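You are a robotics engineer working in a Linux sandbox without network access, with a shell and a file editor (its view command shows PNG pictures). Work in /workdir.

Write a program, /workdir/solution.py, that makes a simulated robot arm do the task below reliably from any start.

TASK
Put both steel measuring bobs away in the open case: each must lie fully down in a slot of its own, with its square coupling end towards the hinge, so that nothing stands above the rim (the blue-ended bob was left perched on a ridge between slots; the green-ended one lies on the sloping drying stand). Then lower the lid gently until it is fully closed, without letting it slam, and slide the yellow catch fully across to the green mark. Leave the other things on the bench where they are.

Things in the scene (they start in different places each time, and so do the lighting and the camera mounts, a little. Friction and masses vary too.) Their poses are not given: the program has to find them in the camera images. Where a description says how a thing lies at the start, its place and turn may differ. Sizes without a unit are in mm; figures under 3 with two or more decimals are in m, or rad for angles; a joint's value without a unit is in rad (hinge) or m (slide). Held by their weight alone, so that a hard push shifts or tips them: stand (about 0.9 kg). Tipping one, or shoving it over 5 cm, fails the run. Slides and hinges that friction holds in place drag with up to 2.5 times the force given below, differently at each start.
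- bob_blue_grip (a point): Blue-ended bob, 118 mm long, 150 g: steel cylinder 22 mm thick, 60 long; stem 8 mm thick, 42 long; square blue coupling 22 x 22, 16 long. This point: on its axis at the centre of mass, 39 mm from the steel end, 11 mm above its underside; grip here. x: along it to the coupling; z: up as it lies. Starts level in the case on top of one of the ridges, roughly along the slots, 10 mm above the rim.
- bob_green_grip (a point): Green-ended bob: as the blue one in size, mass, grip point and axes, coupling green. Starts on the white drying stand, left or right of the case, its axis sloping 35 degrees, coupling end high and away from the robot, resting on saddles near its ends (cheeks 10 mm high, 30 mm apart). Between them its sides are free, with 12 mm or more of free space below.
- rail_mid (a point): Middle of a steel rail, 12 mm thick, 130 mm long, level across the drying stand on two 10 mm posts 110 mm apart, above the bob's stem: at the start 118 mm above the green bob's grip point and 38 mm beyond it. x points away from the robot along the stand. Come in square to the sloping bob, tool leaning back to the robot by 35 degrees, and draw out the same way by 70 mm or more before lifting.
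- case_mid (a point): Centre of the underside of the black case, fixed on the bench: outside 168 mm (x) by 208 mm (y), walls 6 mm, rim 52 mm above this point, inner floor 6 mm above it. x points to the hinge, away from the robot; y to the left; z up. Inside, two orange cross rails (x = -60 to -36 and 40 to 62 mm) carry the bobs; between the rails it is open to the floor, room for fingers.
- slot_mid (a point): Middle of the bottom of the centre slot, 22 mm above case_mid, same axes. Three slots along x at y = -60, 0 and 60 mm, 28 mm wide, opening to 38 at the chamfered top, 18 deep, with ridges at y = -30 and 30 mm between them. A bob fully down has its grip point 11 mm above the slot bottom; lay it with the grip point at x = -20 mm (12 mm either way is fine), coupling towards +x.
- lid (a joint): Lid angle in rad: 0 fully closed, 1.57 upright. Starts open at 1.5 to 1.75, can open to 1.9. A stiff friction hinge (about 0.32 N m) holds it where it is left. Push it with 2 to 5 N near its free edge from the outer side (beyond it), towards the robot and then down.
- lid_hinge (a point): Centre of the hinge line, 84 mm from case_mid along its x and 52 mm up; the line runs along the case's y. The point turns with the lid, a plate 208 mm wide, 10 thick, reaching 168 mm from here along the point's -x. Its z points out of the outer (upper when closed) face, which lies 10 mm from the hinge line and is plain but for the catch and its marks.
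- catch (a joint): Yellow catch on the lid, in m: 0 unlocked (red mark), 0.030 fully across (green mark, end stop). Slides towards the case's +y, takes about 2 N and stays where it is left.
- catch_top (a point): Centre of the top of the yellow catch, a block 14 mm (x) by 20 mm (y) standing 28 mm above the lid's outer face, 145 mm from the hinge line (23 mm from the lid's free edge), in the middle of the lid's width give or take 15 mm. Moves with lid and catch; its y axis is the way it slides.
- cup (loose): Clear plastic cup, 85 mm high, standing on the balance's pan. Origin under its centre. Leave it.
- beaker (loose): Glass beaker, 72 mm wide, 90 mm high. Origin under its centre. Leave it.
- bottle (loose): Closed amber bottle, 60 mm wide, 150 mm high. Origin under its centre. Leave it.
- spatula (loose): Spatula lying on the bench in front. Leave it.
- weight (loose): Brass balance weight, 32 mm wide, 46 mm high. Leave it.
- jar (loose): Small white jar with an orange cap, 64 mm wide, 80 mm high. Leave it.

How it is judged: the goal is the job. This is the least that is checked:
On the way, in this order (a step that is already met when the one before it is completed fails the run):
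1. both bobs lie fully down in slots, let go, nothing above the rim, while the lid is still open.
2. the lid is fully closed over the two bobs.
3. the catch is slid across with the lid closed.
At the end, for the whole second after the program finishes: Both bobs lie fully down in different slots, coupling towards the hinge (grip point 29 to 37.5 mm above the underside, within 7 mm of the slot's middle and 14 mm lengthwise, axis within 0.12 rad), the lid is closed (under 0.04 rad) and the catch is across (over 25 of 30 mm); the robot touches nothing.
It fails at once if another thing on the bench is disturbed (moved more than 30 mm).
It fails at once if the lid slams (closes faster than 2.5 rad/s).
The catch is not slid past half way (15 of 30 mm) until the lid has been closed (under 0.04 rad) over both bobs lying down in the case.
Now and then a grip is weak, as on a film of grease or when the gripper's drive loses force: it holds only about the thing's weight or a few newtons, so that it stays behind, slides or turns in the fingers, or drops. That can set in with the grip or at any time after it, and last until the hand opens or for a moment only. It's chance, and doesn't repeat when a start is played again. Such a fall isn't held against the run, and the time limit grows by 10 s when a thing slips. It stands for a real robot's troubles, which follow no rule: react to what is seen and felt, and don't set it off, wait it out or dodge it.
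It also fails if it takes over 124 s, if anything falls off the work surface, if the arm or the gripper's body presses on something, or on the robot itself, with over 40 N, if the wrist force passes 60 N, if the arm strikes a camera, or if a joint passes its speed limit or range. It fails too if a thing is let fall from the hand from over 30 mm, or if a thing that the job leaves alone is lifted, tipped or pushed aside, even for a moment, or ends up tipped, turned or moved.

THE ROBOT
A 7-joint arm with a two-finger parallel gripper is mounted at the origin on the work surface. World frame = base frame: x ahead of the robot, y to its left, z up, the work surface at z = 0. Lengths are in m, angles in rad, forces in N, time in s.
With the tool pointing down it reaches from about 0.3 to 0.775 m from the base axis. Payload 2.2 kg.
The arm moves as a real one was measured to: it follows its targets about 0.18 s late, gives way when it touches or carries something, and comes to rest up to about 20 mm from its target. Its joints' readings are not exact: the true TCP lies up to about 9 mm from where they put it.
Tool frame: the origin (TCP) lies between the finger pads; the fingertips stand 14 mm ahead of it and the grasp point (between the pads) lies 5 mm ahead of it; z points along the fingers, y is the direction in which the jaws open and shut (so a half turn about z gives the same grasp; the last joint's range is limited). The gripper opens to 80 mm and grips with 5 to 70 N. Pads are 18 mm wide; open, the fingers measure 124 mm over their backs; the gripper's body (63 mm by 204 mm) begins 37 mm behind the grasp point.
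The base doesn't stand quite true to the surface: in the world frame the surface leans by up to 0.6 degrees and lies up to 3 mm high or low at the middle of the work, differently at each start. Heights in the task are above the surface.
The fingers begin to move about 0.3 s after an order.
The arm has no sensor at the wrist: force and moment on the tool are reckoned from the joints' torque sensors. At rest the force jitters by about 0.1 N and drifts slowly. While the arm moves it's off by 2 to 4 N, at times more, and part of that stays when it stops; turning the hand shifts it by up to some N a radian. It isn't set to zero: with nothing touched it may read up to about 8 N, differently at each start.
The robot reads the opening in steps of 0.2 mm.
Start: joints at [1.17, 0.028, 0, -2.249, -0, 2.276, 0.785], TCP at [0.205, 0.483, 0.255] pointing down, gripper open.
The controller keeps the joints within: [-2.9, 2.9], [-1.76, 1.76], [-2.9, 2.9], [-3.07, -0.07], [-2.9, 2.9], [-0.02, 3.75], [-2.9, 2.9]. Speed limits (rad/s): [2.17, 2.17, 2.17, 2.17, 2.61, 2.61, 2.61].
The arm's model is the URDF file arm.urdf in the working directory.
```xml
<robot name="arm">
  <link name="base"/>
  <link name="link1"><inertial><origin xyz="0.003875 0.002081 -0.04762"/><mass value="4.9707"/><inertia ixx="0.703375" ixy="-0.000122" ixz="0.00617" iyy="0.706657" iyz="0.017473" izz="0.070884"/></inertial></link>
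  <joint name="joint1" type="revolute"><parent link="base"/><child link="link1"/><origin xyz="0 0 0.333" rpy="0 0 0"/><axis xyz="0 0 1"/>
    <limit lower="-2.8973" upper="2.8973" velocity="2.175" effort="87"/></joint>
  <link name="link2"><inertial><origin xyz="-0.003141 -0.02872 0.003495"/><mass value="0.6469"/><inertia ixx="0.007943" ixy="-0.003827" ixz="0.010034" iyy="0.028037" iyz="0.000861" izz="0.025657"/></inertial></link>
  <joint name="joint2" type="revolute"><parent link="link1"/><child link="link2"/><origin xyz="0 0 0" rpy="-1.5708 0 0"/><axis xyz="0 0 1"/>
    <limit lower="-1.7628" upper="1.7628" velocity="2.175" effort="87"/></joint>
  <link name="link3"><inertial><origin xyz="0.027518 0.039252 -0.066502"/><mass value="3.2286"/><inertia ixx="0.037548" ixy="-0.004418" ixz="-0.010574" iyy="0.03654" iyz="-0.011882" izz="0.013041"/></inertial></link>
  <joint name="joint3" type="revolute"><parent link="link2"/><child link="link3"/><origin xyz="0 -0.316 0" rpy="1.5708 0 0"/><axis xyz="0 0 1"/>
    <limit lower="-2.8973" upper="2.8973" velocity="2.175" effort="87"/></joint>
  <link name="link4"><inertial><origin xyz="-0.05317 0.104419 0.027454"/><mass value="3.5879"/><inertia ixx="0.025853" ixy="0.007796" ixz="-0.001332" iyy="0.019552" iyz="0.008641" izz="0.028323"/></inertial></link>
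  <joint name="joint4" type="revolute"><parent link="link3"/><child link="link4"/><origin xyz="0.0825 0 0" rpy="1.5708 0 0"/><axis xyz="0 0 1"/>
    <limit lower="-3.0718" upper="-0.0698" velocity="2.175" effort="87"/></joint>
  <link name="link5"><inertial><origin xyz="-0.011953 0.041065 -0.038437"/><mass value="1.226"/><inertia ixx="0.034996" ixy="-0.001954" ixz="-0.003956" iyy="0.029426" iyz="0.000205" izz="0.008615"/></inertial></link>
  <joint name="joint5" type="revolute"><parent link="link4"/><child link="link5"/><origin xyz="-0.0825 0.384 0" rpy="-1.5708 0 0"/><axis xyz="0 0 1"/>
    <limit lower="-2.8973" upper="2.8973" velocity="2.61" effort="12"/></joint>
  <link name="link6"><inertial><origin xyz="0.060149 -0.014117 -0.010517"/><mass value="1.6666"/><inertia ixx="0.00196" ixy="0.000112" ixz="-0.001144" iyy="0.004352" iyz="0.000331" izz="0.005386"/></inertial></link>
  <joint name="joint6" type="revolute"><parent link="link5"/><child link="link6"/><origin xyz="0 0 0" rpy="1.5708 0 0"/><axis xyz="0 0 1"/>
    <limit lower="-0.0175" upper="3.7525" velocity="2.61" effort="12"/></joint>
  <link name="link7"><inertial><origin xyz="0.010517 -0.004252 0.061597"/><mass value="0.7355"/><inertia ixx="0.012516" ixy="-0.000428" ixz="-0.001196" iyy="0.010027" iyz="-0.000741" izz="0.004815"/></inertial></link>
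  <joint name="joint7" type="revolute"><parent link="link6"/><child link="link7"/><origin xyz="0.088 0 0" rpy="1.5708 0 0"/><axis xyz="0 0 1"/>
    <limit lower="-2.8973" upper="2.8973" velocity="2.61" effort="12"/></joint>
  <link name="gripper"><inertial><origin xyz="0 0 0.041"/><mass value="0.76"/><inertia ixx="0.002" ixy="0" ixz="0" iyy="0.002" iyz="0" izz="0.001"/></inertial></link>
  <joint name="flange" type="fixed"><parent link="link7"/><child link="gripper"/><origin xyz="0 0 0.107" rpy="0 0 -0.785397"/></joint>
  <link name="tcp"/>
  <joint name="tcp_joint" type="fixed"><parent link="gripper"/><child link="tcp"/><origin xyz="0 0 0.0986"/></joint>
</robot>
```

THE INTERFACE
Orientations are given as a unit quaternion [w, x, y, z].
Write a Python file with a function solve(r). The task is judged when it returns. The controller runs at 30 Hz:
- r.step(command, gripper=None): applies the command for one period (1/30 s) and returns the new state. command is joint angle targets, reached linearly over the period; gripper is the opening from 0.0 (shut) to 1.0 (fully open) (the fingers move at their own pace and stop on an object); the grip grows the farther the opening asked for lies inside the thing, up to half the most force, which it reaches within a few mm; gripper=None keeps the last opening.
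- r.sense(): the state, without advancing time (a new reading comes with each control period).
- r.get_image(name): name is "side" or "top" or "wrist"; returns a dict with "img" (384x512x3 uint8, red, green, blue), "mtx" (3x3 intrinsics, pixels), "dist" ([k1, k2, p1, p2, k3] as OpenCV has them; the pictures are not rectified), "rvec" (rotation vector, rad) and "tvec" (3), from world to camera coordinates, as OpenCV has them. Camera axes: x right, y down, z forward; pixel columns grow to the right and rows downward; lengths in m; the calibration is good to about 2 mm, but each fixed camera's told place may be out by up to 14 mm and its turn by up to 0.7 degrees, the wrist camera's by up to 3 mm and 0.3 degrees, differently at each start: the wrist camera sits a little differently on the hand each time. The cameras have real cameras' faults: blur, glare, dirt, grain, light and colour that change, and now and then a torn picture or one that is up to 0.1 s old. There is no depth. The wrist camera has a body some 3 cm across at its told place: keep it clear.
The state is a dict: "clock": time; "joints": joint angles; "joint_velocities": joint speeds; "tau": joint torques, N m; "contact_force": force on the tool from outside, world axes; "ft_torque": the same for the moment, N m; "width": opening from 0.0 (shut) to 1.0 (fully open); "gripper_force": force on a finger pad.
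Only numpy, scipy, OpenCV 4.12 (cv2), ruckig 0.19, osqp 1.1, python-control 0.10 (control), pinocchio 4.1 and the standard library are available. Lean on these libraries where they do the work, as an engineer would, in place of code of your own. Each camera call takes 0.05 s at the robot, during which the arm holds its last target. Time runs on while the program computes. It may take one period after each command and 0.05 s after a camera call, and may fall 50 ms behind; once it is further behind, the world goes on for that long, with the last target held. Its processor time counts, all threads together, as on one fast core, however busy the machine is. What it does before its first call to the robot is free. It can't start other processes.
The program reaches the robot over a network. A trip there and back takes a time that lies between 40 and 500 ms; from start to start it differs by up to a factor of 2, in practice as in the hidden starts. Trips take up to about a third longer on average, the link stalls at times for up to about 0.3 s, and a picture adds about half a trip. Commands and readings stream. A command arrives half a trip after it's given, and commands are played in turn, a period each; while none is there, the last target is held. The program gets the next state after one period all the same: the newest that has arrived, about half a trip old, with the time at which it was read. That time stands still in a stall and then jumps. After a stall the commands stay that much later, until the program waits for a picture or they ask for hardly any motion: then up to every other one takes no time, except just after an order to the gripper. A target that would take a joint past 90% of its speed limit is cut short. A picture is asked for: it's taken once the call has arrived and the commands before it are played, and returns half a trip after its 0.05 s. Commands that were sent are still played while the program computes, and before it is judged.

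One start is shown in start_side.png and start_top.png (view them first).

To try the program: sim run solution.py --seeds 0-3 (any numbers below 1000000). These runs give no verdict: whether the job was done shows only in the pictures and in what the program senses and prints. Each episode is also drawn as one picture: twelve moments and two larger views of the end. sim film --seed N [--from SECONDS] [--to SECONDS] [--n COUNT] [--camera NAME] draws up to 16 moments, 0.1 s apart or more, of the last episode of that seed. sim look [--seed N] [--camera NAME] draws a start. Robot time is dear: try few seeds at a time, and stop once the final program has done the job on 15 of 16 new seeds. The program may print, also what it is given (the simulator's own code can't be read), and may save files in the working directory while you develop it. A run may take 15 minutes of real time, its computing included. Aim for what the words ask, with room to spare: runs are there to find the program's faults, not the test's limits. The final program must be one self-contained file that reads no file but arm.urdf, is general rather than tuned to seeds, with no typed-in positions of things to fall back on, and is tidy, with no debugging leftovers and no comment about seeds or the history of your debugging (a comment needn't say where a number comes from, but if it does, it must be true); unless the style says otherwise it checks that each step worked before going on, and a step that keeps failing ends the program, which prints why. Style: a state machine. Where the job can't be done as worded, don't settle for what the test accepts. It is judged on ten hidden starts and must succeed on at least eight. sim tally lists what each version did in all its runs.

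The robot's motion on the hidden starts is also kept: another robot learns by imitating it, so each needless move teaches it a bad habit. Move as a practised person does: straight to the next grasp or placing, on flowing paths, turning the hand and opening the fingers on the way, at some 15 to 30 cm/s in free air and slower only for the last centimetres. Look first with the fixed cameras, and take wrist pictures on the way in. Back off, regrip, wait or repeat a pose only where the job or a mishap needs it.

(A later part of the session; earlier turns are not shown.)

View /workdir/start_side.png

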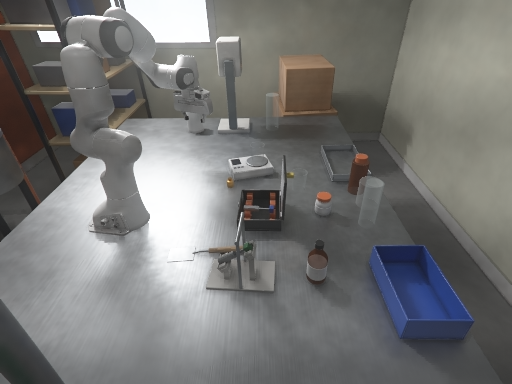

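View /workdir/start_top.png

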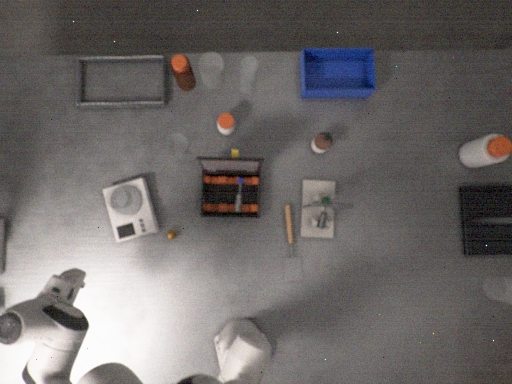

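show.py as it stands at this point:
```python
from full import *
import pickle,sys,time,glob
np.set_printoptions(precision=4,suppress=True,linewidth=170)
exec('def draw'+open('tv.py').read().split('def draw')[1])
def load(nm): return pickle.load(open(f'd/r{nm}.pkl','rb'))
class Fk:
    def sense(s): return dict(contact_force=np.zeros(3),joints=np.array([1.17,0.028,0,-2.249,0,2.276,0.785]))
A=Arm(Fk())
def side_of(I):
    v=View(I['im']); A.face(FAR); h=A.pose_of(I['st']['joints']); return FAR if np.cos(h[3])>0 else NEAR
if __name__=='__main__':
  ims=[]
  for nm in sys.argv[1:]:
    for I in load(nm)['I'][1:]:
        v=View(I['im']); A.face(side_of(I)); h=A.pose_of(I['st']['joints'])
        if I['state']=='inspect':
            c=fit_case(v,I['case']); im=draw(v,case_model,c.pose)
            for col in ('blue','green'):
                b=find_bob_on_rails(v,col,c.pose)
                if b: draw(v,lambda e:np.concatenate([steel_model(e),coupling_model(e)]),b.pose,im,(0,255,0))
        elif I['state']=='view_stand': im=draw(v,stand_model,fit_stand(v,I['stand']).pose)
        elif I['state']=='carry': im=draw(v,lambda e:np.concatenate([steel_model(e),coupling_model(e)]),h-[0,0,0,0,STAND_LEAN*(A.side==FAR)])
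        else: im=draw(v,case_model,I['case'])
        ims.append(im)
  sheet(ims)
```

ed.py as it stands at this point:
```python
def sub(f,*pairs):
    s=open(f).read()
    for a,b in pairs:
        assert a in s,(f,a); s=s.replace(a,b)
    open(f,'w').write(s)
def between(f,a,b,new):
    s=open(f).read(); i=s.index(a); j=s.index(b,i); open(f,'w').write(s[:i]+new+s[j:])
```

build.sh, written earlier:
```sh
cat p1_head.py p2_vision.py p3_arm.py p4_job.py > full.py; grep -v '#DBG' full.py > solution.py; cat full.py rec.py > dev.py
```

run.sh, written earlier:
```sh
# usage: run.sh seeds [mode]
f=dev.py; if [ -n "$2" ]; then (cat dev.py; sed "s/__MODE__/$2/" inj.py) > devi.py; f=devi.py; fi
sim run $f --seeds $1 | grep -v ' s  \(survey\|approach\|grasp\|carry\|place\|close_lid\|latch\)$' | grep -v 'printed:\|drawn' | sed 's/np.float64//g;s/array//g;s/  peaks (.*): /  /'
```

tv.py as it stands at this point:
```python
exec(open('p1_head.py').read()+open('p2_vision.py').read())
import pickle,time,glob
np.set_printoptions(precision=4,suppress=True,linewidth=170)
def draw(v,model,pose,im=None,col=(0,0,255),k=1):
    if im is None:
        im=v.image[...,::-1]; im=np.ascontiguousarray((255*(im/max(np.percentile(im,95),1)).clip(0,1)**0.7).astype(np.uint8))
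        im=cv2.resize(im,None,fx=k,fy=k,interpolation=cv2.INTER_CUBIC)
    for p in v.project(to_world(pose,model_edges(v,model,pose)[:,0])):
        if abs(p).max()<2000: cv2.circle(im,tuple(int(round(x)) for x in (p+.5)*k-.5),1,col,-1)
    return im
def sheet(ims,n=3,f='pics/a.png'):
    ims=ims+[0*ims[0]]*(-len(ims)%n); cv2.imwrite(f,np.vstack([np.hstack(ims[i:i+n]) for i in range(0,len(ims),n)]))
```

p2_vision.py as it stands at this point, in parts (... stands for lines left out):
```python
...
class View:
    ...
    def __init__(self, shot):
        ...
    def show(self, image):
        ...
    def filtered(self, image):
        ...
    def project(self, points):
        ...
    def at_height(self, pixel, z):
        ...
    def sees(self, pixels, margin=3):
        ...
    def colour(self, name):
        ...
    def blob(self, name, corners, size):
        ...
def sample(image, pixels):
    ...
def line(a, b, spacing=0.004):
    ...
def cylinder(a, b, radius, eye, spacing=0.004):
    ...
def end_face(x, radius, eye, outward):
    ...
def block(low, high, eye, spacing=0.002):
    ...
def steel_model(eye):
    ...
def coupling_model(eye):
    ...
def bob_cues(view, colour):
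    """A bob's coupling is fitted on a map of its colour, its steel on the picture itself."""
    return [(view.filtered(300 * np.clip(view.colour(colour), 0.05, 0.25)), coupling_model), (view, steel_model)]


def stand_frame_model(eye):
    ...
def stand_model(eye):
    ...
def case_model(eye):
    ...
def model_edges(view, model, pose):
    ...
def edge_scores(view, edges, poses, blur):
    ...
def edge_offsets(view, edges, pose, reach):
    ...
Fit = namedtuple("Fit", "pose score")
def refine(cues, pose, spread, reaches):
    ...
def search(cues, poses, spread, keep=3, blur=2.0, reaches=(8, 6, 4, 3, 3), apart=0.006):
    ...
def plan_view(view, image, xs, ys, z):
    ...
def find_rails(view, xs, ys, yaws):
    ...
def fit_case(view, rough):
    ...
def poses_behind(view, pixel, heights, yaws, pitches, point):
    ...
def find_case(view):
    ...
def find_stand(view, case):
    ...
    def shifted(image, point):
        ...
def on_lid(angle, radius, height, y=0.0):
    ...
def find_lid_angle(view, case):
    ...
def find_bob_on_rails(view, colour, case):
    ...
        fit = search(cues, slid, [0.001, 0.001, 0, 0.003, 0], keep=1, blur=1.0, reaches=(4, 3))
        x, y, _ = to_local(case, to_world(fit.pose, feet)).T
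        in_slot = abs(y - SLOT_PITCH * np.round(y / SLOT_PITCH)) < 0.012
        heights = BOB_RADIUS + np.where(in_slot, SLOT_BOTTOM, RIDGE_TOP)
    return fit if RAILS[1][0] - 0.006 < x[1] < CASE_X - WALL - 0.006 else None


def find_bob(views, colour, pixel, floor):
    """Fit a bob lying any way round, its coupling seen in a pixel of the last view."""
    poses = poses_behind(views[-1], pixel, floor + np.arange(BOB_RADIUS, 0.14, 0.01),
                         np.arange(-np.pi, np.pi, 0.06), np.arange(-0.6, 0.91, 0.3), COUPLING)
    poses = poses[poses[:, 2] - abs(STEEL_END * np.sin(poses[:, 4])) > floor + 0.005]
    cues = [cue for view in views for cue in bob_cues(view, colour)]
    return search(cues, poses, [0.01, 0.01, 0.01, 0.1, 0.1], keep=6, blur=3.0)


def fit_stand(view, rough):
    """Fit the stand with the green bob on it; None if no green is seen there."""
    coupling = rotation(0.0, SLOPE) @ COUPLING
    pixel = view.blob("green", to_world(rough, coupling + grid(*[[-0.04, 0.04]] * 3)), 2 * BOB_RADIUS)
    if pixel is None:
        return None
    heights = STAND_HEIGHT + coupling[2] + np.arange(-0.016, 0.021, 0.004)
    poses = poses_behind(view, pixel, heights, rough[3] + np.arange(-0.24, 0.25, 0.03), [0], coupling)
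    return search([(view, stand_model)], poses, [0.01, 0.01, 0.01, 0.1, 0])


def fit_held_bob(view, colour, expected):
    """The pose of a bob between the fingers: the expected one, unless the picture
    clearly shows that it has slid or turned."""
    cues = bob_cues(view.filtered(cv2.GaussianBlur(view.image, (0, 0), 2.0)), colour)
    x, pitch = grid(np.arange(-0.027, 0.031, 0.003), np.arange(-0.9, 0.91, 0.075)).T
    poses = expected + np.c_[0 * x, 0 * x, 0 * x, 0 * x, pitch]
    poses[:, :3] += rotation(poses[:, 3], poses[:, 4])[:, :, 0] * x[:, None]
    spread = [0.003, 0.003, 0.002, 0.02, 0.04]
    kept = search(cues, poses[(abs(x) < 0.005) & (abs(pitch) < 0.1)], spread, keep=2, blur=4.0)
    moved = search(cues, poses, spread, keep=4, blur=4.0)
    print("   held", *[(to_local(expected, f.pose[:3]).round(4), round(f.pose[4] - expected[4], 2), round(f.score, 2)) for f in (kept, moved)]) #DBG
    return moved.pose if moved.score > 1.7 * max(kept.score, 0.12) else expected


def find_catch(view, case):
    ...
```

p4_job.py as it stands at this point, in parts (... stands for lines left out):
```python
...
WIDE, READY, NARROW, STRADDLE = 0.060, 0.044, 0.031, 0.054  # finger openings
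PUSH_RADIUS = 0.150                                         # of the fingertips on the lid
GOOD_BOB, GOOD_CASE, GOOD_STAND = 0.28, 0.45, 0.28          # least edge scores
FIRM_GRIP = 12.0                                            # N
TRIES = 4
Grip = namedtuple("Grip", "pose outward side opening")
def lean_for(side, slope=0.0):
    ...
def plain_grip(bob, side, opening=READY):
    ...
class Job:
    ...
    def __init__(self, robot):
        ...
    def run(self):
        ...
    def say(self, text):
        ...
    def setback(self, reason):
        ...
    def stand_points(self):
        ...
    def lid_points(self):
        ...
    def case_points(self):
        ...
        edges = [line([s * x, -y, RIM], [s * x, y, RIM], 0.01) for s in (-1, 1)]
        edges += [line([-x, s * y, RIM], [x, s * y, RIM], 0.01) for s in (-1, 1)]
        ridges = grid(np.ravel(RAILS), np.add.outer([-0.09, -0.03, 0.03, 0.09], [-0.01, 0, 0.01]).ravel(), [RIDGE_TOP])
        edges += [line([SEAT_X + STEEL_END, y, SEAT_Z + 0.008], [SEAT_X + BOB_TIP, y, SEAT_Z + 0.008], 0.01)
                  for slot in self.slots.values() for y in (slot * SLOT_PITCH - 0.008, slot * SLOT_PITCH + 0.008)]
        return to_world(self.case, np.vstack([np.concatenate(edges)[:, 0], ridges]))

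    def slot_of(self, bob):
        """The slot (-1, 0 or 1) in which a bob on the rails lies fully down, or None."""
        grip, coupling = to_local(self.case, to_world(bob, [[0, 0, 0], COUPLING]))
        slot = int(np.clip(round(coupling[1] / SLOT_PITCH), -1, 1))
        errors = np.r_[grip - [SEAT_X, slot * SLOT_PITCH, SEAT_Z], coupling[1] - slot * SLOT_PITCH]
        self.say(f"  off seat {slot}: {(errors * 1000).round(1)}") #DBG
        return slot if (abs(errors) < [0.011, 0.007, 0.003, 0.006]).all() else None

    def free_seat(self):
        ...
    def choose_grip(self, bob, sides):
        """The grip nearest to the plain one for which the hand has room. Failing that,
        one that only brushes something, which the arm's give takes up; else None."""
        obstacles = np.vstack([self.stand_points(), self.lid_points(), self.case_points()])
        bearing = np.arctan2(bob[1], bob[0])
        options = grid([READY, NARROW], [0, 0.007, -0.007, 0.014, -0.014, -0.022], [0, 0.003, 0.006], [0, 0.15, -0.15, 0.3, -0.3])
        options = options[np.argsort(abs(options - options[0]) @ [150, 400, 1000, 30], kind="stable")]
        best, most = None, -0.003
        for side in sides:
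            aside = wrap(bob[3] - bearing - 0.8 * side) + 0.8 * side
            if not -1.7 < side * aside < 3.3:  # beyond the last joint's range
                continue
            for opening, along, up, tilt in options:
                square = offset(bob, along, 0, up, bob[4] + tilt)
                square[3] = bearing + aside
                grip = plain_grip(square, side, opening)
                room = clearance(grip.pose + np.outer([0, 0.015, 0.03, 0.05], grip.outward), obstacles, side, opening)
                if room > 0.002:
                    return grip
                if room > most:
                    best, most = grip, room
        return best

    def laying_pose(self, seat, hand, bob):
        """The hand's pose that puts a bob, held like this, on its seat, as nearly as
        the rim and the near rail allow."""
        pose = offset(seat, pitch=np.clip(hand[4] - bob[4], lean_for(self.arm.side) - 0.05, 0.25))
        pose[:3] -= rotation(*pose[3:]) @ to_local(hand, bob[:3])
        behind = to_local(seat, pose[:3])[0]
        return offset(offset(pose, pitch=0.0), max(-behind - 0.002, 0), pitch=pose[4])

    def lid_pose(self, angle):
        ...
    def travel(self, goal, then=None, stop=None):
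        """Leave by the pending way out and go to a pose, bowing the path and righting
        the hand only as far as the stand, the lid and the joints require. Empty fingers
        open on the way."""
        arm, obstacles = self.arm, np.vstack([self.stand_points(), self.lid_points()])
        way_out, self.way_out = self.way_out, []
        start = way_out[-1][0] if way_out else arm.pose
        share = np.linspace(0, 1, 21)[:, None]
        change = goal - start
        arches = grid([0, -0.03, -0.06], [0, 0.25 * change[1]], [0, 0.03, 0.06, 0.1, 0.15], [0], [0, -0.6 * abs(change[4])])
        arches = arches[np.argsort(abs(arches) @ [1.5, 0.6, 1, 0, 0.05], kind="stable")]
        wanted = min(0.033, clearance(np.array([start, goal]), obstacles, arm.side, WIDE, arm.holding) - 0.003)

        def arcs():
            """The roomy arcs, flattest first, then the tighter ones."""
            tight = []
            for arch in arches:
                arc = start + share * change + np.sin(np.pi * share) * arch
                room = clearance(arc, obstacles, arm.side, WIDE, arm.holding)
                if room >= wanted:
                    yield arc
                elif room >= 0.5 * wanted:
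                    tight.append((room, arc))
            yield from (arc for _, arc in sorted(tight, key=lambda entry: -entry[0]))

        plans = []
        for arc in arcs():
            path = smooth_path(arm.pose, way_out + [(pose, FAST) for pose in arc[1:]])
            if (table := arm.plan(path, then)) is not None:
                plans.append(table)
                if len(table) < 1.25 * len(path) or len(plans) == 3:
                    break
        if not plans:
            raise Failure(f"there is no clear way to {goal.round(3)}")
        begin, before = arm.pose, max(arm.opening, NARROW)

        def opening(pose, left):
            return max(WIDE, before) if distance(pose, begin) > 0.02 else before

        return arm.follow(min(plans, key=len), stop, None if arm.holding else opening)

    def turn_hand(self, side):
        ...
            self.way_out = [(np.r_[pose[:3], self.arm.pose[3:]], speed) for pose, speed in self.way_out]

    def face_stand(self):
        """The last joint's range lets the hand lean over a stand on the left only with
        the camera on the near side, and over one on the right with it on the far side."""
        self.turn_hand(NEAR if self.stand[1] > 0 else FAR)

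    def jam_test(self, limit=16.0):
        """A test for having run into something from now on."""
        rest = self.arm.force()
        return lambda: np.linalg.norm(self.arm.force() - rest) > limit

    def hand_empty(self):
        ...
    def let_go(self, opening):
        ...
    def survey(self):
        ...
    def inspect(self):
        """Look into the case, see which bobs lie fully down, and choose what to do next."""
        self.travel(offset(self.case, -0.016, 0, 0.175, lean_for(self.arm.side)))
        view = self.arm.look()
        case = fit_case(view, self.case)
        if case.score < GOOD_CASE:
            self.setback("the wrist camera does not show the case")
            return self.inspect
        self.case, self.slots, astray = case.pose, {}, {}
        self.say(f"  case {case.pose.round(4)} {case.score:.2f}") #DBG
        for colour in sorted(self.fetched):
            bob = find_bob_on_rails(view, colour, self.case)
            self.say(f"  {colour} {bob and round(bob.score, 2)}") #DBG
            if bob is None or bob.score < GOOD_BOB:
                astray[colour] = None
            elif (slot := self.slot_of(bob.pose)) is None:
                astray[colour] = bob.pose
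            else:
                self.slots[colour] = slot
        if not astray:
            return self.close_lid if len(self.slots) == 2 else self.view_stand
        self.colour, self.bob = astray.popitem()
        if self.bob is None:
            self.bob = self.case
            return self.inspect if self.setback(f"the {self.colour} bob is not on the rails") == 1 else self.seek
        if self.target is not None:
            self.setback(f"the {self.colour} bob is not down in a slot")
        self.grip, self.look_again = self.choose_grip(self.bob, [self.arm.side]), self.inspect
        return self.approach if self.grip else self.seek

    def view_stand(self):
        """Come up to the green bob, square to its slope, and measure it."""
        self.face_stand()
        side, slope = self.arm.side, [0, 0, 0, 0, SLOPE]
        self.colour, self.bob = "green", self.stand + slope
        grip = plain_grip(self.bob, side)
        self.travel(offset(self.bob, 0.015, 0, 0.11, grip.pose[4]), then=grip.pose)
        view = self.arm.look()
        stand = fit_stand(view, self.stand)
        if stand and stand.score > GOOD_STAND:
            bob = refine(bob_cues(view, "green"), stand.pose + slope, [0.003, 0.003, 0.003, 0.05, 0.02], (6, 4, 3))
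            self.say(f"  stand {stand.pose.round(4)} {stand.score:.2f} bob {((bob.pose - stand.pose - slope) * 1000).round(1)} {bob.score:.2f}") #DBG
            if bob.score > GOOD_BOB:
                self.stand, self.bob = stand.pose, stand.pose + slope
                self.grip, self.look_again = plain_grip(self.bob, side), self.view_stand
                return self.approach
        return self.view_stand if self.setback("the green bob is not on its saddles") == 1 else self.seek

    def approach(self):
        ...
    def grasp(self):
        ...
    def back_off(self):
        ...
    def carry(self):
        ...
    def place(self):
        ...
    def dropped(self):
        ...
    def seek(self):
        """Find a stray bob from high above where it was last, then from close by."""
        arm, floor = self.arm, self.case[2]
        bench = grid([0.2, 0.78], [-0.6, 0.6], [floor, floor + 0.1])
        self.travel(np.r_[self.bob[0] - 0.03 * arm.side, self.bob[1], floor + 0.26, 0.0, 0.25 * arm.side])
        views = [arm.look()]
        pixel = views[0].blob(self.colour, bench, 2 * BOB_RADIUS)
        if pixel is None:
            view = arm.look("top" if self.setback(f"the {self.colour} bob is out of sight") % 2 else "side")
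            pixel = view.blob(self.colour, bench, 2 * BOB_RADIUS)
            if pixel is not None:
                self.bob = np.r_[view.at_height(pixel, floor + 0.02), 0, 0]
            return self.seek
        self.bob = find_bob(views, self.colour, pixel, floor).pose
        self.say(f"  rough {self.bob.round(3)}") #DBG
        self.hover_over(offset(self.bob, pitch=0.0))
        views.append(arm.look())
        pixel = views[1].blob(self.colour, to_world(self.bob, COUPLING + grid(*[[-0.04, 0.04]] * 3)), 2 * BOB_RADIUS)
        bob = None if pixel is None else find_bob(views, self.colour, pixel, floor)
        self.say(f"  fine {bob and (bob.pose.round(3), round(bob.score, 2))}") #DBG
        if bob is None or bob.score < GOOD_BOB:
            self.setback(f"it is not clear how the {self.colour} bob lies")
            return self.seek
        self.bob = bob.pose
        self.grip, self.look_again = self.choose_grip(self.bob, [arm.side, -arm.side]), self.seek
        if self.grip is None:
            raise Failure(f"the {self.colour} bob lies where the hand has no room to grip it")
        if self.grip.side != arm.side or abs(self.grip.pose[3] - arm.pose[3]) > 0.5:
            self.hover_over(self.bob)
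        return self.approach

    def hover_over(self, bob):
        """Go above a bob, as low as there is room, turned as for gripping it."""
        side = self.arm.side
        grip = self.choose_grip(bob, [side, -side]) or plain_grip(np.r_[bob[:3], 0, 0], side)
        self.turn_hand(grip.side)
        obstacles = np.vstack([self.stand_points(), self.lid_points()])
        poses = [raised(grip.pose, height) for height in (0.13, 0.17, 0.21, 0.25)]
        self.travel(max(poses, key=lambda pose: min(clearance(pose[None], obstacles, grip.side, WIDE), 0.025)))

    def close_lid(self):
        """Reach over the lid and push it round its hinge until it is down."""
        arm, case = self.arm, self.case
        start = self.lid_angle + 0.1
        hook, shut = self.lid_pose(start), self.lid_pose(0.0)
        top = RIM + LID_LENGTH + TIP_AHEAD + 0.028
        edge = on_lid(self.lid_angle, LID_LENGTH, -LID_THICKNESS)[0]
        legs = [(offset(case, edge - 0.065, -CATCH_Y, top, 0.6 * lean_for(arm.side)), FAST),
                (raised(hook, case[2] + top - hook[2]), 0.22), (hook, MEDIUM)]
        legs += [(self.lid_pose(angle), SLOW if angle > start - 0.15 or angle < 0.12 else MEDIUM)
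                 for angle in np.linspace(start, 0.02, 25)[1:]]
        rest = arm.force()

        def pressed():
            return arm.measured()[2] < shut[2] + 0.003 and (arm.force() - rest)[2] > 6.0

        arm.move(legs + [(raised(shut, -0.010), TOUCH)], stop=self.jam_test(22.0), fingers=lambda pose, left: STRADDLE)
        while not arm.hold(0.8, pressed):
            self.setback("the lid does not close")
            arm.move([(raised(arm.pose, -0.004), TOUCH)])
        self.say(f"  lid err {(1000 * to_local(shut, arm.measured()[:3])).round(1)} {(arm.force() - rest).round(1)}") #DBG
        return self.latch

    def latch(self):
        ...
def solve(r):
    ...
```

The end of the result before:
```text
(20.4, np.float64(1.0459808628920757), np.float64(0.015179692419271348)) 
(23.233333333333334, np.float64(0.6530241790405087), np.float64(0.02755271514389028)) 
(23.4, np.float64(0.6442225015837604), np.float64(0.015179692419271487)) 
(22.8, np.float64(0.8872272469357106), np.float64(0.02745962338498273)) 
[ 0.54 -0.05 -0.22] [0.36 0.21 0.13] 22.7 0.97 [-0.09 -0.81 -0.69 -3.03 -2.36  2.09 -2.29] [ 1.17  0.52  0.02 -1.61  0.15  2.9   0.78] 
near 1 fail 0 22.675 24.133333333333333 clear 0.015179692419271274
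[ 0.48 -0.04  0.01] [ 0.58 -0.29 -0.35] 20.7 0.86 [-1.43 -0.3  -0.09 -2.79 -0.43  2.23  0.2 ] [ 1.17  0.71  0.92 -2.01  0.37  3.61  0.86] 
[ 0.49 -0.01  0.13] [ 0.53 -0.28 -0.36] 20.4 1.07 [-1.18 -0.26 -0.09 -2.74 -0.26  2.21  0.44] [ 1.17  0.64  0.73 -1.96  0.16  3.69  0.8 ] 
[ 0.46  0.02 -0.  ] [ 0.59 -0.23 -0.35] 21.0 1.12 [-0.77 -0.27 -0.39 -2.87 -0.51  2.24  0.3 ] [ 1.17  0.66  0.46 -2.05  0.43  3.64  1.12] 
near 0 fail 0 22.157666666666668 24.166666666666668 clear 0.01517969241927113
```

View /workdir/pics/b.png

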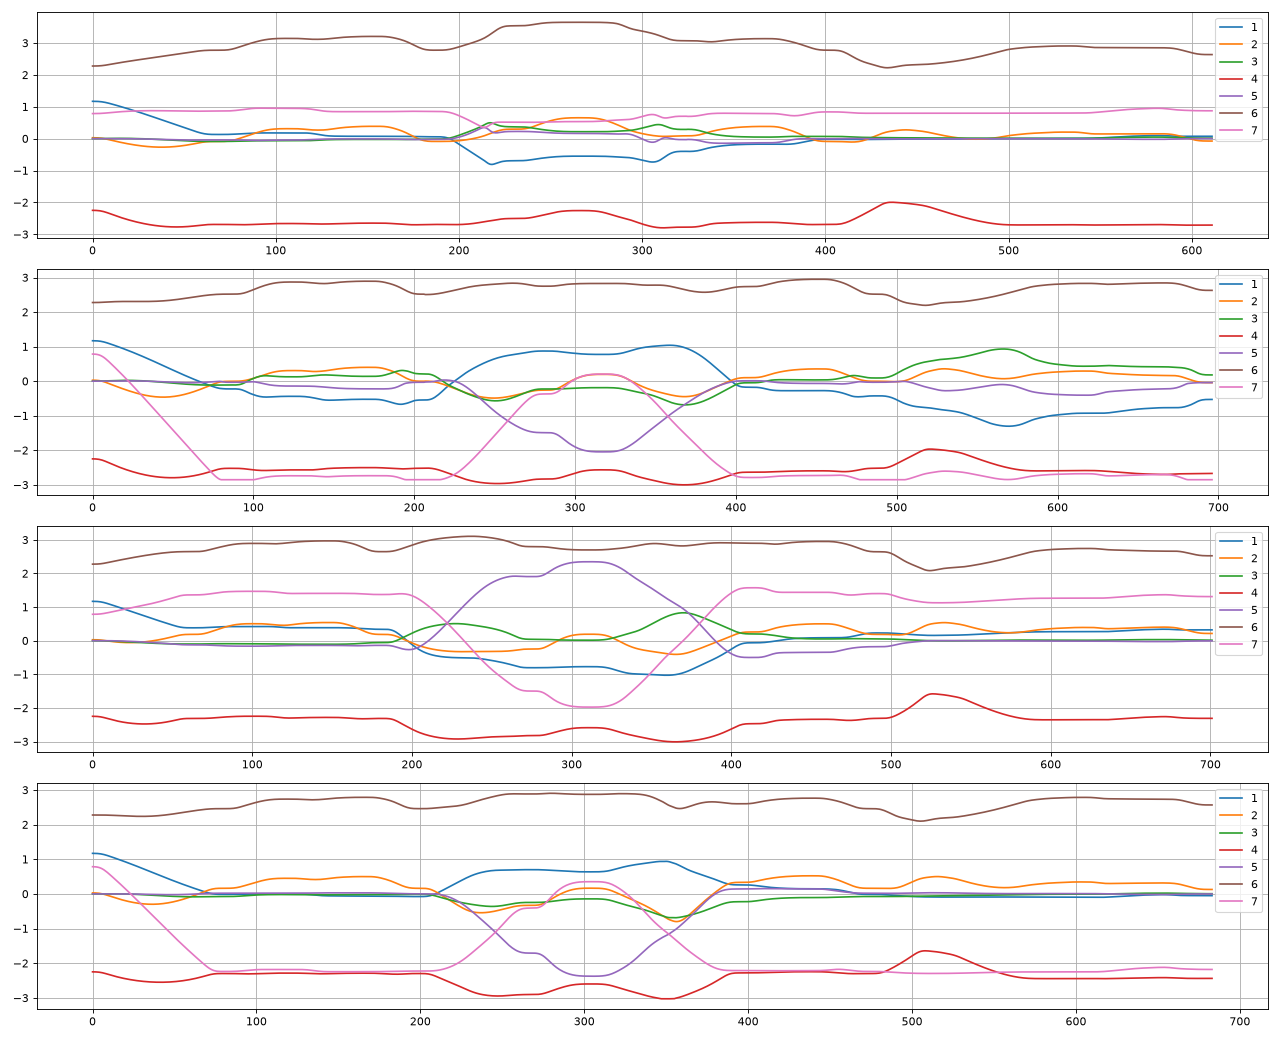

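```bash
cd /workdir; sh build.sh; sh run.sh 16-19 "('drop','green',0.16)" | grep -v '  case \|  blue 0\|  green 0\| held\|release'
```

```text
seed 16: ran (32.27 s, 1.43 s of it while the program computed)
  {'wrist_N': 5.69, 'joint_speed': 0.64}
      0.0 s  inspect
      3.4 s    off seat 0: [  8.2 -26.4  18.  -26.3]
      5.5 s    grip 0.0212 34.8 err [-1.7 -0.7 -0.2] rel [0. 0. 0.] 0.00 0.044
      7.5 s  inspect
      9.1 s    off seat 0: [-4.1  3.4 -0.   1.2]
      9.1 s  view_stand
     12.1 s    stand [ 0.3556  0.2458  0.0949  0.2573 -0.    ] 0.44 bob [ 0.6  0.2 -0.7  2.2 -0.8] 0.56
     14.0 s    grip 0.0212 35.0 err [-0.6 -0.6  0.2] rel [0. 0. 0.] 0.00 0.044
     17.0 s  dropped
     17.0 s    the green bob slipped out
     17.0 s  seek
     18.4 s    rough [0.371 0.145 0.019 0.552 0.073]
     20.4 s    fine None
     20.4 s    it is not clear how the green bob lies
     20.4 s  seek
     22.0 s    rough [0.37  0.144 0.021 0.567 0.26 ]
     24.0 s    fine None
     24.0 s    it is not clear how the green bob lies
     24.0 s  seek
     25.6 s    rough [0.37  0.145 0.019 0.565 0.27 ]
     27.5 s    fine None
     27.5 s    it is not clear how the green bob lies
     27.5 s  seek
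     29.0 s    rough [0.37  0.144 0.02  0.567 0.269]
     30.9 s    fine None
     30.9 s    it is not clear how the green bob lies
    Stopped: it is not clear how the green bob lies (4 times)
    rec 7679
seed 17: ran (53.95 s, 1.66 s of it while the program computed)
  {'wrist_N': 11.19, 'joint_speed': 0.69}
      0.0 s  inspect
      3.5 s    off seat 1: [  9.6 -25.2  18.  -25.9]
      5.7 s    grip 0.0212 35.0 err [-1.6 -1.1 -0.2] rel [0. 0. 0.] 0.00 0.044
      7.9 s  inspect
      9.6 s    off seat 0: [-1.2  1.6  0.   0.2]
      9.6 s  view_stand
     12.3 s    stand [ 0.4672  0.3449  0.096  -0.0339  0.    ] 0.49 bob [-0.6 -0.   0.   4.   4.7] 0.62
     14.3 s    grip 0.0212 34.9 err [-0.2 -0.8 -0.1] rel [0. 0. 0.] 0.00 0.044
     17.3 s  dropped
     17.3 s    the green bob slipped out
     17.3 s  inspect
     18.7 s    off seat 0: [-0.8  1.4  0.  -0. ]
     18.7 s    green None
     18.7 s    the green bob is not on the rails
     18.7 s  inspect
     19.9 s    off seat 0: [-1.2  1.4  0.  -0.1]
     19.9 s    green None
     19.9 s    the green bob is not on the rails
     19.9 s  seek
     21.4 s    rough [0.446 0.126 0.018 0.092 0.048]
     23.5 s    fine (([0.446, 0.13 , 0.015, 0.05 , 0.064]), (0.5))
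     26.1 s    grip 0.0212 33.7 err [-0.9 -1.2 -0.2] rel [-14.  -0.   6.] 0.30 0.044
     30.8 s  inspect
     32.5 s    off seat 0: [-1.1  1.9  0.  -0.3]
     32.5 s    off seat 1: [13.5 -1.3  0.   0.8]
     32.5 s    the green bob is not down in a slot
     34.6 s    grip 0.0212 34.8 err [-1.7  0.2  0.4] rel [0. 0. 0.] 0.00 0.031
     35.6 s    the green bob slipped out over the case
     36.6 s  inspect
     38.4 s    off seat 0: [-0.6  1.9  0.  -0.3]
     38.4 s    off seat 1: [15.1 -1.4  0.   0.7]
     38.4 s    the green bob is not down in a slot
     40.5 s    grip 0.0212 32.5 err [-1.9  0.9  0.1] rel [0. 0. 0.] 0.00 0.031
     42.7 s  inspect
     44.4 s    off seat 0: [-1.   1.5  0.   0. ]
     44.4 s    off seat 1: [ 0.4 -0.1  0.   0.5]
     49.1 s    lid err [-2.5  2.4 -4.3] [-6.4  0.6 11.6]
     52.4 s    catch 0.015999770836070314
     52.4 s  done: both bobs are in the case, the lid is closed and the catch is across
    rec 5113
seed 18: ran (22.45 s, 1.31 s of it while the program computed)
  {'wrist_N': 7.51, 'joint_speed': 0.62}
      0.0 s  inspect
      3.3 s    off seat 1: [  7.7 -25.1  18.  -23. ]
      5.2 s    grip 0.0212 33.3 err [-1.1 -1.4 -0.2] rel [0. 0. 0.] 0.00 0.044
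      7.2 s  inspect
      8.7 s    off seat 0: [-0.8  2.3  0.   0.2]
      8.7 s  view_stand
     10.9 s    stand [ 0.5575  0.4026  0.0988 -0.068   0.    ] 0.46 bob [-1.2  0.1 -0.4 -2.   4.2] 0.67
     12.6 s    grip 0.0210 35.0 err [-0.8 -0.7 -0.4] rel [0. 0. 0.] 0.00 0.044
     15.3 s  dropped
     15.3 s    the green bob slipped out
     15.3 s  inspect
     16.5 s    off seat 0: [-1.2  0.3 -0.  -1.1]
     16.5 s    green None
     16.5 s    the green bob is not on the rails
     16.5 s  inspect
     17.5 s    off seat 0: [-0.8  2.1  0.  -0.1]
     17.5 s    green None
     17.5 s    the green bob is not on the rails
     17.5 s  seek
     18.8 s    rough [ 0.491  0.204  0.019 -0.268  0.027]
     20.7 s    fine (([ 0.493,  0.198,  0.021, -0.12 , -0.04 ]), (0.43))
    Stopped: the green bob lies where the hand has no room to grip it
    rec 14629
seed 19: ran (42.17 s, 1.68 s of it while the program computed)
  {'wrist_N': 10.84, 'joint_speed': 0.68}
      0.0 s  inspect
      3.1 s    off seat 0: [ 0.9 33.  18.  29.5]
      5.0 s    grip 0.0212 35.0 err [-1.4  0.4  0. ] rel [0. 0. 0.] 0.17 0.044
      7.0 s  inspect
      8.5 s    off seat 0: [ 1.1  2.2 -0.   0. ]
      8.5 s  view_stand
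     12.4 s    stand [ 0.3267 -0.2979  0.0837 -0.2871 -0.    ] 0.51 bob [-0.  -0.6 -1.4 -7.  -8.1] 0.73
     14.2 s    grip 0.0212 34.2 err [0.2 1.4 0.9] rel [0. 0. 0.] 0.13 0.044
     15.2 s  dropped
     15.2 s    the green bob slipped out
     15.2 s  view_stand
     16.4 s    stand [ 0.3264 -0.2984  0.0833 -0.2813  0.    ] 0.52 bob [-0.4 -0.3  0.3 -3.7  2.1] 0.70
     18.1 s    grip 0.0212 35.0 err [0.2 1.3 0.9] rel [0. 0. 0.] 0.13 0.044
     21.2 s  dropped
     21.2 s    the green bob slipped out
     21.2 s  seek
     22.8 s    rough [ 0.331 -0.092  0.012 -0.25  -0.008]
     25.0 s    fine (([ 0.328, -0.096,  0.022, -0.147,  0.02 ]), (0.68))
     27.3 s    grip 0.0202 34.9 err [-0.4  1.5  0.6] rel [0. 0. 0.] 0.17 0.044
     31.7 s  inspect
     33.3 s    off seat 0: [ 1.1  1.3 -0.  -0.1]
     33.3 s    off seat -1: [ 3.7  3.   0.  -2. ]
     37.7 s    lid err [ 1.9  4.2 -1. ] [-4.4 -1.7 10.2]
     40.7 s    catch 0.014266542815716099
     40.7 s  done: both bobs are in the case, the lid is closed and the catch is across
    rec 28789
4 run
```

```bash
cd /workdir; python3 - <<'E'
from show import *
ims=[]
for nm in ('7679','14629'):
    for I in [I for I in load(nm)['I'] if I['state']=='seek'][:2]:
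        ims.append(I['im']['img'][...,::-1].copy()); A.face(NEAR); print(A.pose_of(I['st']['joints']))
sheet(ims,2)
E
```

View /workdir/pics/a.png

```text
[ 0.4257  0.1314  0.2702 -0.0031 -0.2575]
[0.35   0.1314 0.1474 0.5519 0.1527]
[ 0.5357  0.068   0.2717 -0.     -0.2585]
[ 0.4673  0.2104  0.1546 -0.2708  0.153 ]
```

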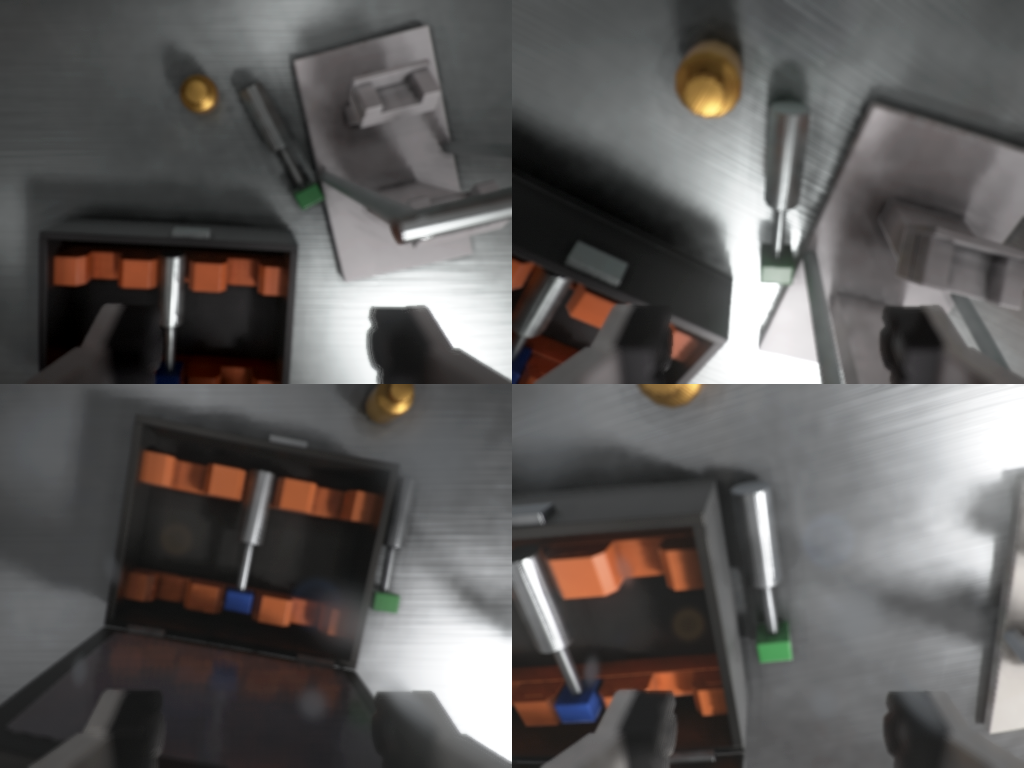

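```bash
cd /workdir; python3 - <<'E'
from ed import *
between('p2_vision.py','def find_bob(','def fit_held_bob','''def find_bob(views, colour, pixel, floor):
    """Fit a bob lying any way round, its coupling seen in a pixel of the first view."""
    poses = poses_behind(views[0], pixel, floor + np.arange(BOB_RADIUS, 0.14, 0.01),
                         np.arange(-np.pi, np.pi, 0.06), np.arange(-0.6, 0.91, 0.3), COUPLING)
    poses = poses[poses[:, 2] - abs(STEEL_END * np.sin(poses[:, 4])) > floor + 0.005]
    cues = [cue for view in views for cue in bob_cues(view, colour)]
    fit = search(cues, poses, [0.01, 0.01, 0.01, 0.1, 0.1], keep=6, blur=3.0)
    if fit.pose[2] < floor + 0.018 and abs(fit.pose[4]) < 0.12:
        fit = refine(cues, np.r_[fit.pose[:2], floor + BOB_RADIUS, fit.pose[3], 0], [0.005, 0.005, 0, 0.05, 0], (5, 3))
    return fit


def fit_stand(view, rough):
    """Fit the stand with the green bob on it, by edges alone if glare hides the green."""
    coupling = rotation(0.0, SLOPE) @ COUPLING
    pixel = view.blob("green", to_world(rough, coupling + grid(*[[-0.04, 0.04]] * 3)), 2 * BOB_RADIUS)
    if pixel is None:
        shifts = np.arange(-0.032, 0.033, 0.004)
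        poses = rough + grid(shifts, shifts, [-0.008, 0, 0.008], [-0.06, 0, 0.06], [0])
    else:
        heights = STAND_HEIGHT + coupling[2] + np.arange(-0.016, 0.021, 0.004)
        poses = poses_behind(view, pixel, heights, rough[3] + np.arange(-0.24, 0.25, 0.03), [0], coupling)
    return search([(view, stand_model)], poses, [0.01, 0.01, 0.01, 0.1, 0], keep=4, blur=3.0)


''')
sub('p2_vision.py',("np.clip(view.colour(colour), 0.05, 0.25)","np.clip(view.colour(colour), 0.03, 0.25)"))
sub('p4_job.py',("if stand and stand.score","if stand.score"),("max(-behind - 0.002, 0)","max(-behind - 0.004, 0)"),
("""        pixel = views[1].blob(self.colour, to_world(self.bob, COUPLING + grid(*[[-0.04, 0.04]] * 3)), 2 * BOB_RADIUS)
        bob = None if pixel is None else find_bob(views, self.colour, pixel, floor)
""","""        bob = find_bob(views, self.colour, pixel, floor)
"""),("        if bob is None or bob.score < GOOD_BOB:\n            self.setback(f\"it is not","        if bob.score < GOOD_BOB:\n            self.setback(f\"it is not"),
("""            raise Failure(f"the {self.colour} bob lies where the hand has no room to grip it")
""","""            self.setback(f"there is no room to grip the {self.colour} bob")
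            return self.drag
"""),
("""            return self.inspect if self.setback(f"the {self.colour} bob is not on the rails") == 1 else self.seek
""","""            unexpected = not self.setbacks[f"the {self.colour} bob slipped out"]
            first = self.setback(f"the {self.colour} bob is not on the rails") == 1
            return self.inspect if first and unexpected else self.seek
"""))
s=open('p4_job.py').read()
a=s.index('    def hover_over'); b=s.index('    def close_lid'); hover=s[a:b]
drag='''    def drag(self):
        """Pull a bob that lies against something clear of it, under the closed fingertips."""
        arm, bob, obstacles = self.arm, self.bob, self.obstacles()
        on_top = offset(bob, z=BOB_RADIUS + TIP_AHEAD - 0.005)
        on_top[3] = arm.pose[3] + wrap(bob[3] - arm.pose[3])
        paths = [np.array([offset(on_top, y=way * y) for y in (0.004, 0.02, 0.04)]) for way in (-1, 1)]
        path = max(paths, key=lambda path: clearance(path, obstacles, arm.side, 0.0))
        if clearance(path, obstacles, arm.side, 0.0) < -0.002:
            raise Failure(f"the {self.colour} bob lies where the hand cannot get at it")
        arm.move([(raised(path[0], 0.05), MEDIUM), (raised(path[0], 0.012), SLOW), (path[0], TOUCH), (path[-1], SLOW)],
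                 stop=self.jam_test(), fingers=lambda pose, left: 0.0)
        self.way_out = [(raised(arm.pose, 0.06), MEDIUM)]
        return self.seek

'''
s=s[:a]+drag+s[b:]
s=s.replace('    def jam_test',hover+'    def jam_test')
s=s.replace("        obstacles = np.vstack([self.stand_points(), self.lid_points(), self.case_points()])\n","        obstacles = self.obstacles()\n")
s=s.replace("np.vstack([self.stand_points(), self.lid_points()])","self.obstacles(low=False)")
s=s.replace("    def slot_of",'''    def obstacles(self, low=True):
        """Points on what the hand must keep clear of; the case itself matters only low down."""
        return np.vstack([self.stand_points(), self.lid_points()] + [self.case_points()] * low)

    def slot_of''')
s=s.replace("""        grip = self.choose_grip(bob, [side, -side]) or plain_grip(np.r_[bob[:3], 0, 0], side)
""","""        grip = self.choose_grip(bob, [side, -side]) or plain_grip(np.r_[bob[:3], np.clip(wrap(bob[3]), -0.4, 0.4), 0], side)
""")
open('p4_job.py','w').write(s)
E
sh build.sh
cat > cs.py <<'E'
from show import *
import full
for f in sorted(glob.glob('d/r*.pkl')):
    for I in load(f[3:-4])['I']:
        if I['state']!='view_stand': continue
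        v=View(I['im']); s=fit_stand(v,I['stand']); cu=bob_cues(v,'green'); b=refine(cu,s.pose+[0,0,0,0,SLOPE],[0.003]*3+[0.05,0.02],(6,4,3))
        pk=sample(cv2.blur(v.colour('green'),(15,15)),v.project(to_world(b.pose,[COUPLING]))[None])[0,0]
        v.blob=lambda *a:None; t=time.time(); s2=fit_stand(v,I['stand'])
        print(f,'%.2f %.2f peak %.2f'%(s.score,b.score,pk),((s2.pose-s.pose)*1e3).round(1),'%.2f %.2f'%(s2.score,time.time()-t))
E
OMP_NUM_THREADS=1 python3 cs.py; sh run.sh 18 "('drop','green',0.16)" | grep -v '  case \|  blue 0\|  green 0\| held\|release'; sh run.sh 16 "('drop','green',0.16)" | grep -v '  case \|  blue 0\|  green 0\| held\|release'
```

```text
d/r10435.pkl 0.51 0.68 peak 0.30 [ 0.9  0.4 -0.3  1.7 -0. ] 0.51 0.38
d/r13193.pkl 0.43 0.65 peak 0.26 [ 5.7 -1.6 -4.8 15.7 -0. ] 0.40 0.21
d/r14629.pkl 0.46 0.66 peak 0.27 [ 1.4  0.2 -0.3 -1.7 -0. ] 0.45 0.21
d/r191.pkl 0.51 0.61 peak 0.30 [ 0.   0.5  3.  -2.8 -0. ] 0.54 0.25
d/r21651.pkl 0.57 0.72 peak 0.33 [-0.2  0.   0.1 -0.  -0. ] 0.56 0.22
d/r24775.pkl 0.62 0.70 peak 0.38 [ 0.   0.  -0.  -0.3 -0. ] 0.62 0.26
d/r24969.pkl 0.47 0.60 peak 0.31 [-0.2  0.  -0.1 -0.2 -0. ] 0.47 0.21
d/r25223.pkl 0.44 0.68 peak 0.31 [ 1.3 -0.2 -1.4  7.1  0. ] 0.46 0.20
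d/r26752.pkl 0.46 0.63 peak 0.27 [ 1.4 -0.4 -2.1  4.8 -0. ] 0.47 0.22
d/r28789.pkl 0.51 0.74 peak 0.31 [ 0.   0.1  1.4 -1.4 -0. ] 0.52 0.23
d/r28789.pkl 0.52 0.70 peak 0.31 [ 0.   0.1  0.  -0.8 -0. ] 0.52 0.27
d/r37365.pkl 0.60 0.69 peak 0.35 [ 0.1 -0.  -0.1  0.3 -0. ] 0.60 0.26
d/r40540.pkl 0.41 0.48 peak 0.22 [-0.1  0.  -4.4  8.3  0. ] 0.46 0.23
d/r44349.pkl 0.48 0.64 peak 0.30 [ 2.2  0.4 -2.9  4.4  0. ] 0.52 0.23
d/r44704.pkl 0.53 0.69 peak 0.32 [ 0.2  0.  -0.1  0.3 -0. ] 0.53 0.29
d/r4938.pkl 0.46 0.62 peak 0.29 [ -0.2   1.8   0.2 -37.4   0. ] 0.44 0.32
d/r5113.pkl 0.49 0.62 peak 0.36 [  1.6   3.   -0.5 -18.8   0. ] 0.41 0.28
d/r61868.pkl 0.51 0.69 peak 0.31 [ 1.2  0.4 -0.4 -1.4  0. ] 0.50 0.26
d/r6791.pkl 0.52 0.68 peak 0.29 [-0.1  0.  -0.1 -0.3  0. ] 0.52 0.21
d/r7679.pkl 0.48 0.54 peak 0.22 [ 0.1  0.  -0.1  0.2  0. ] 0.48 0.21
d/r8102.pkl 0.45 0.63 peak 0.31 [ 0.8  0.1 -0.3 -2.5  0. ] 0.46 0.24
seed 18: ran (59.51 s, 3.08 s of it while the program computed)
  {'wrist_N': 33.97, 'joint_speed': 0.61}
      0.0 s  inspect
      3.3 s    off seat 1: [  7.7 -25.1  18.  -23. ]
      5.1 s    grip 0.0212 33.3 err [-1.1 -1.4 -0.2] rel [0. 0. 0.] 0.00 0.044
      7.1 s  inspect
      8.6 s    off seat 0: [-0.8  2.3  0.   0.1]
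      8.6 s  view_stand
     10.8 s    stand [ 0.5576  0.4026  0.0988 -0.0682  0.    ] 0.46 bob [-1.3  0.1 -0.4 -1.6  3.9] 0.66
     12.5 s    grip 0.0212 33.4 err [-0.8 -0.7 -0.4] rel [0. 0. 0.] 0.00 0.044
     15.2 s  dropped
     15.2 s    the green bob slipped out
     15.2 s  inspect
     16.3 s    off seat 0: [-0.9  2.   0.  -0.2]
     16.3 s    green None
     16.3 s    the green bob is not on the rails
     16.3 s  seek
     17.7 s    rough [ 0.488  0.209  0.021 -0.211  0.   ]
     21.9 s    fine (([ 0.489,  0.204,  0.036, -0.078, -0.334]), (0.31))
     27.3 s    the hand is blocked on its way to the green bob
     27.3 s  back_off
     27.3 s  seek
     29.1 s    rough [ 0.488  0.202  0.021 -0.069  0.   ]
     30.8 s    fine (([ 0.488,  0.203,  0.021, -0.065, -0.   ]), (0.53))
     30.8 s    there is no room to grip the green bob
     30.8 s  drag
     33.7 s  seek
     35.7 s    rough [ 0.49   0.226  0.021 -0.069  0.   ]
     37.3 s    fine (([ 0.491,  0.228,  0.021, -0.07 , -0.   ]), (0.61))
     39.6 s    grip 0.0202 27.8 err [-1.8  0.7  0.1] rel [-22.   0.   6.] 0.00 0.044
     43.4 s  inspect
     45.1 s    off seat 0: [-0.7  2.3  0.   0.2]
     45.1 s    off seat 1: [18.5  1.4 -0.   1.4]
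     45.1 s    the green bob is not down in a slot
     47.0 s    grip 0.0212 32.2 err [-1.9  0.3 -0.2] rel [0. 0. 0.] 0.00 0.031
     49.1 s  inspect
     50.7 s    off seat 0: [-0.7  2.2  0.   0. ]
     50.7 s    off seat 1: [ 0.4  4.4 -0.   5.2]
     55.0 s    lid err [-6.5  4.3 -3.3] [-2.5  1.3  7. ]
     58.0 s    catch 0.016517712574140662
     58.0 s  done: both bobs are in the case, the lid is closed and the catch is across
    rec 14629
1 run
seed 16: ran (61.13 s, 3.15 s of it while the program computed)
  {'wrist_N': 10.1, 'joint_speed': 0.62}
      0.0 s  inspect
      3.4 s    off seat 0: [  8.2 -26.3  18.  -26.3]
      5.5 s    grip 0.0212 34.8 err [-1.7 -0.7 -0.2] rel [0. 0. 0.] 0.00 0.044
      7.5 s  inspect
      9.2 s    off seat 0: [-4.6  4.2  0.  -0.1]
      9.2 s  view_stand
     12.2 s    stand [ 0.3544  0.2457  0.092   0.2515 -0.    ] 0.49 bob [ 0.1 -0.1 -0.   6.5 -1.7] 0.54
     14.1 s    grip 0.0212 35.0 err [-0.7 -0.6 -0. ] rel [0. 0. 0.] 0.00 0.044
     17.1 s  dropped
     17.1 s    the green bob slipped out
     17.1 s  seek
     18.6 s    rough [ 0.373  0.152  0.021  0.468 -0.   ]
     22.6 s    fine (([0.376, 0.154, 0.021, 0.467, 0.   ]), (0.3))
     25.5 s    grip 0.0202 22.9 err [ 0.7 -0.1 -0.1] rel [-22.  -0.   6.] 0.47 0.044
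     26.4 s  dropped
     26.4 s    the green bob slipped out
     26.4 s  seek
     30.8 s    rough [0.369 0.148 0.021 0.561 0.   ]
     32.7 s    fine (([0.369, 0.147, 0.021, 0.558, 0.   ]), (0.54))
     35.0 s    grip 0.0212 35.0 err [-0.2  0.4  0.6] rel [-22.   0.   0.] 0.17 0.044
     39.6 s  inspect
     41.4 s    off seat 0: [-5.8  1.5  0.  -0.6]
     41.4 s    the green bob is not on the rails
     41.4 s  seek
     42.8 s    rough [0.537 0.116 0.032 0.018 0.017]
     44.3 s    fine (([ 0.54 ,  0.115,  0.038, -0.041,  0.413]), (0.56))
     46.4 s    grip 0.0212 33.1 err [-0.2 -0.4  0.3] rel [-0. -0.  3.] 0.02 0.031
     50.3 s  inspect
     52.0 s    off seat 0: [-7.7  1.8 -0.  -0.4]
     52.0 s    off seat 1: [ 0.4  1.9 -0.   4.7]
     56.5 s    lid err [-0.2  0.  -2.9] [-6.1  1.3 13.3]
     59.6 s    catch 0.01524466929826731
     59.6 s  done: both bobs are in the case, the lid is closed and the catch is across
    rec 7679
1 run
```

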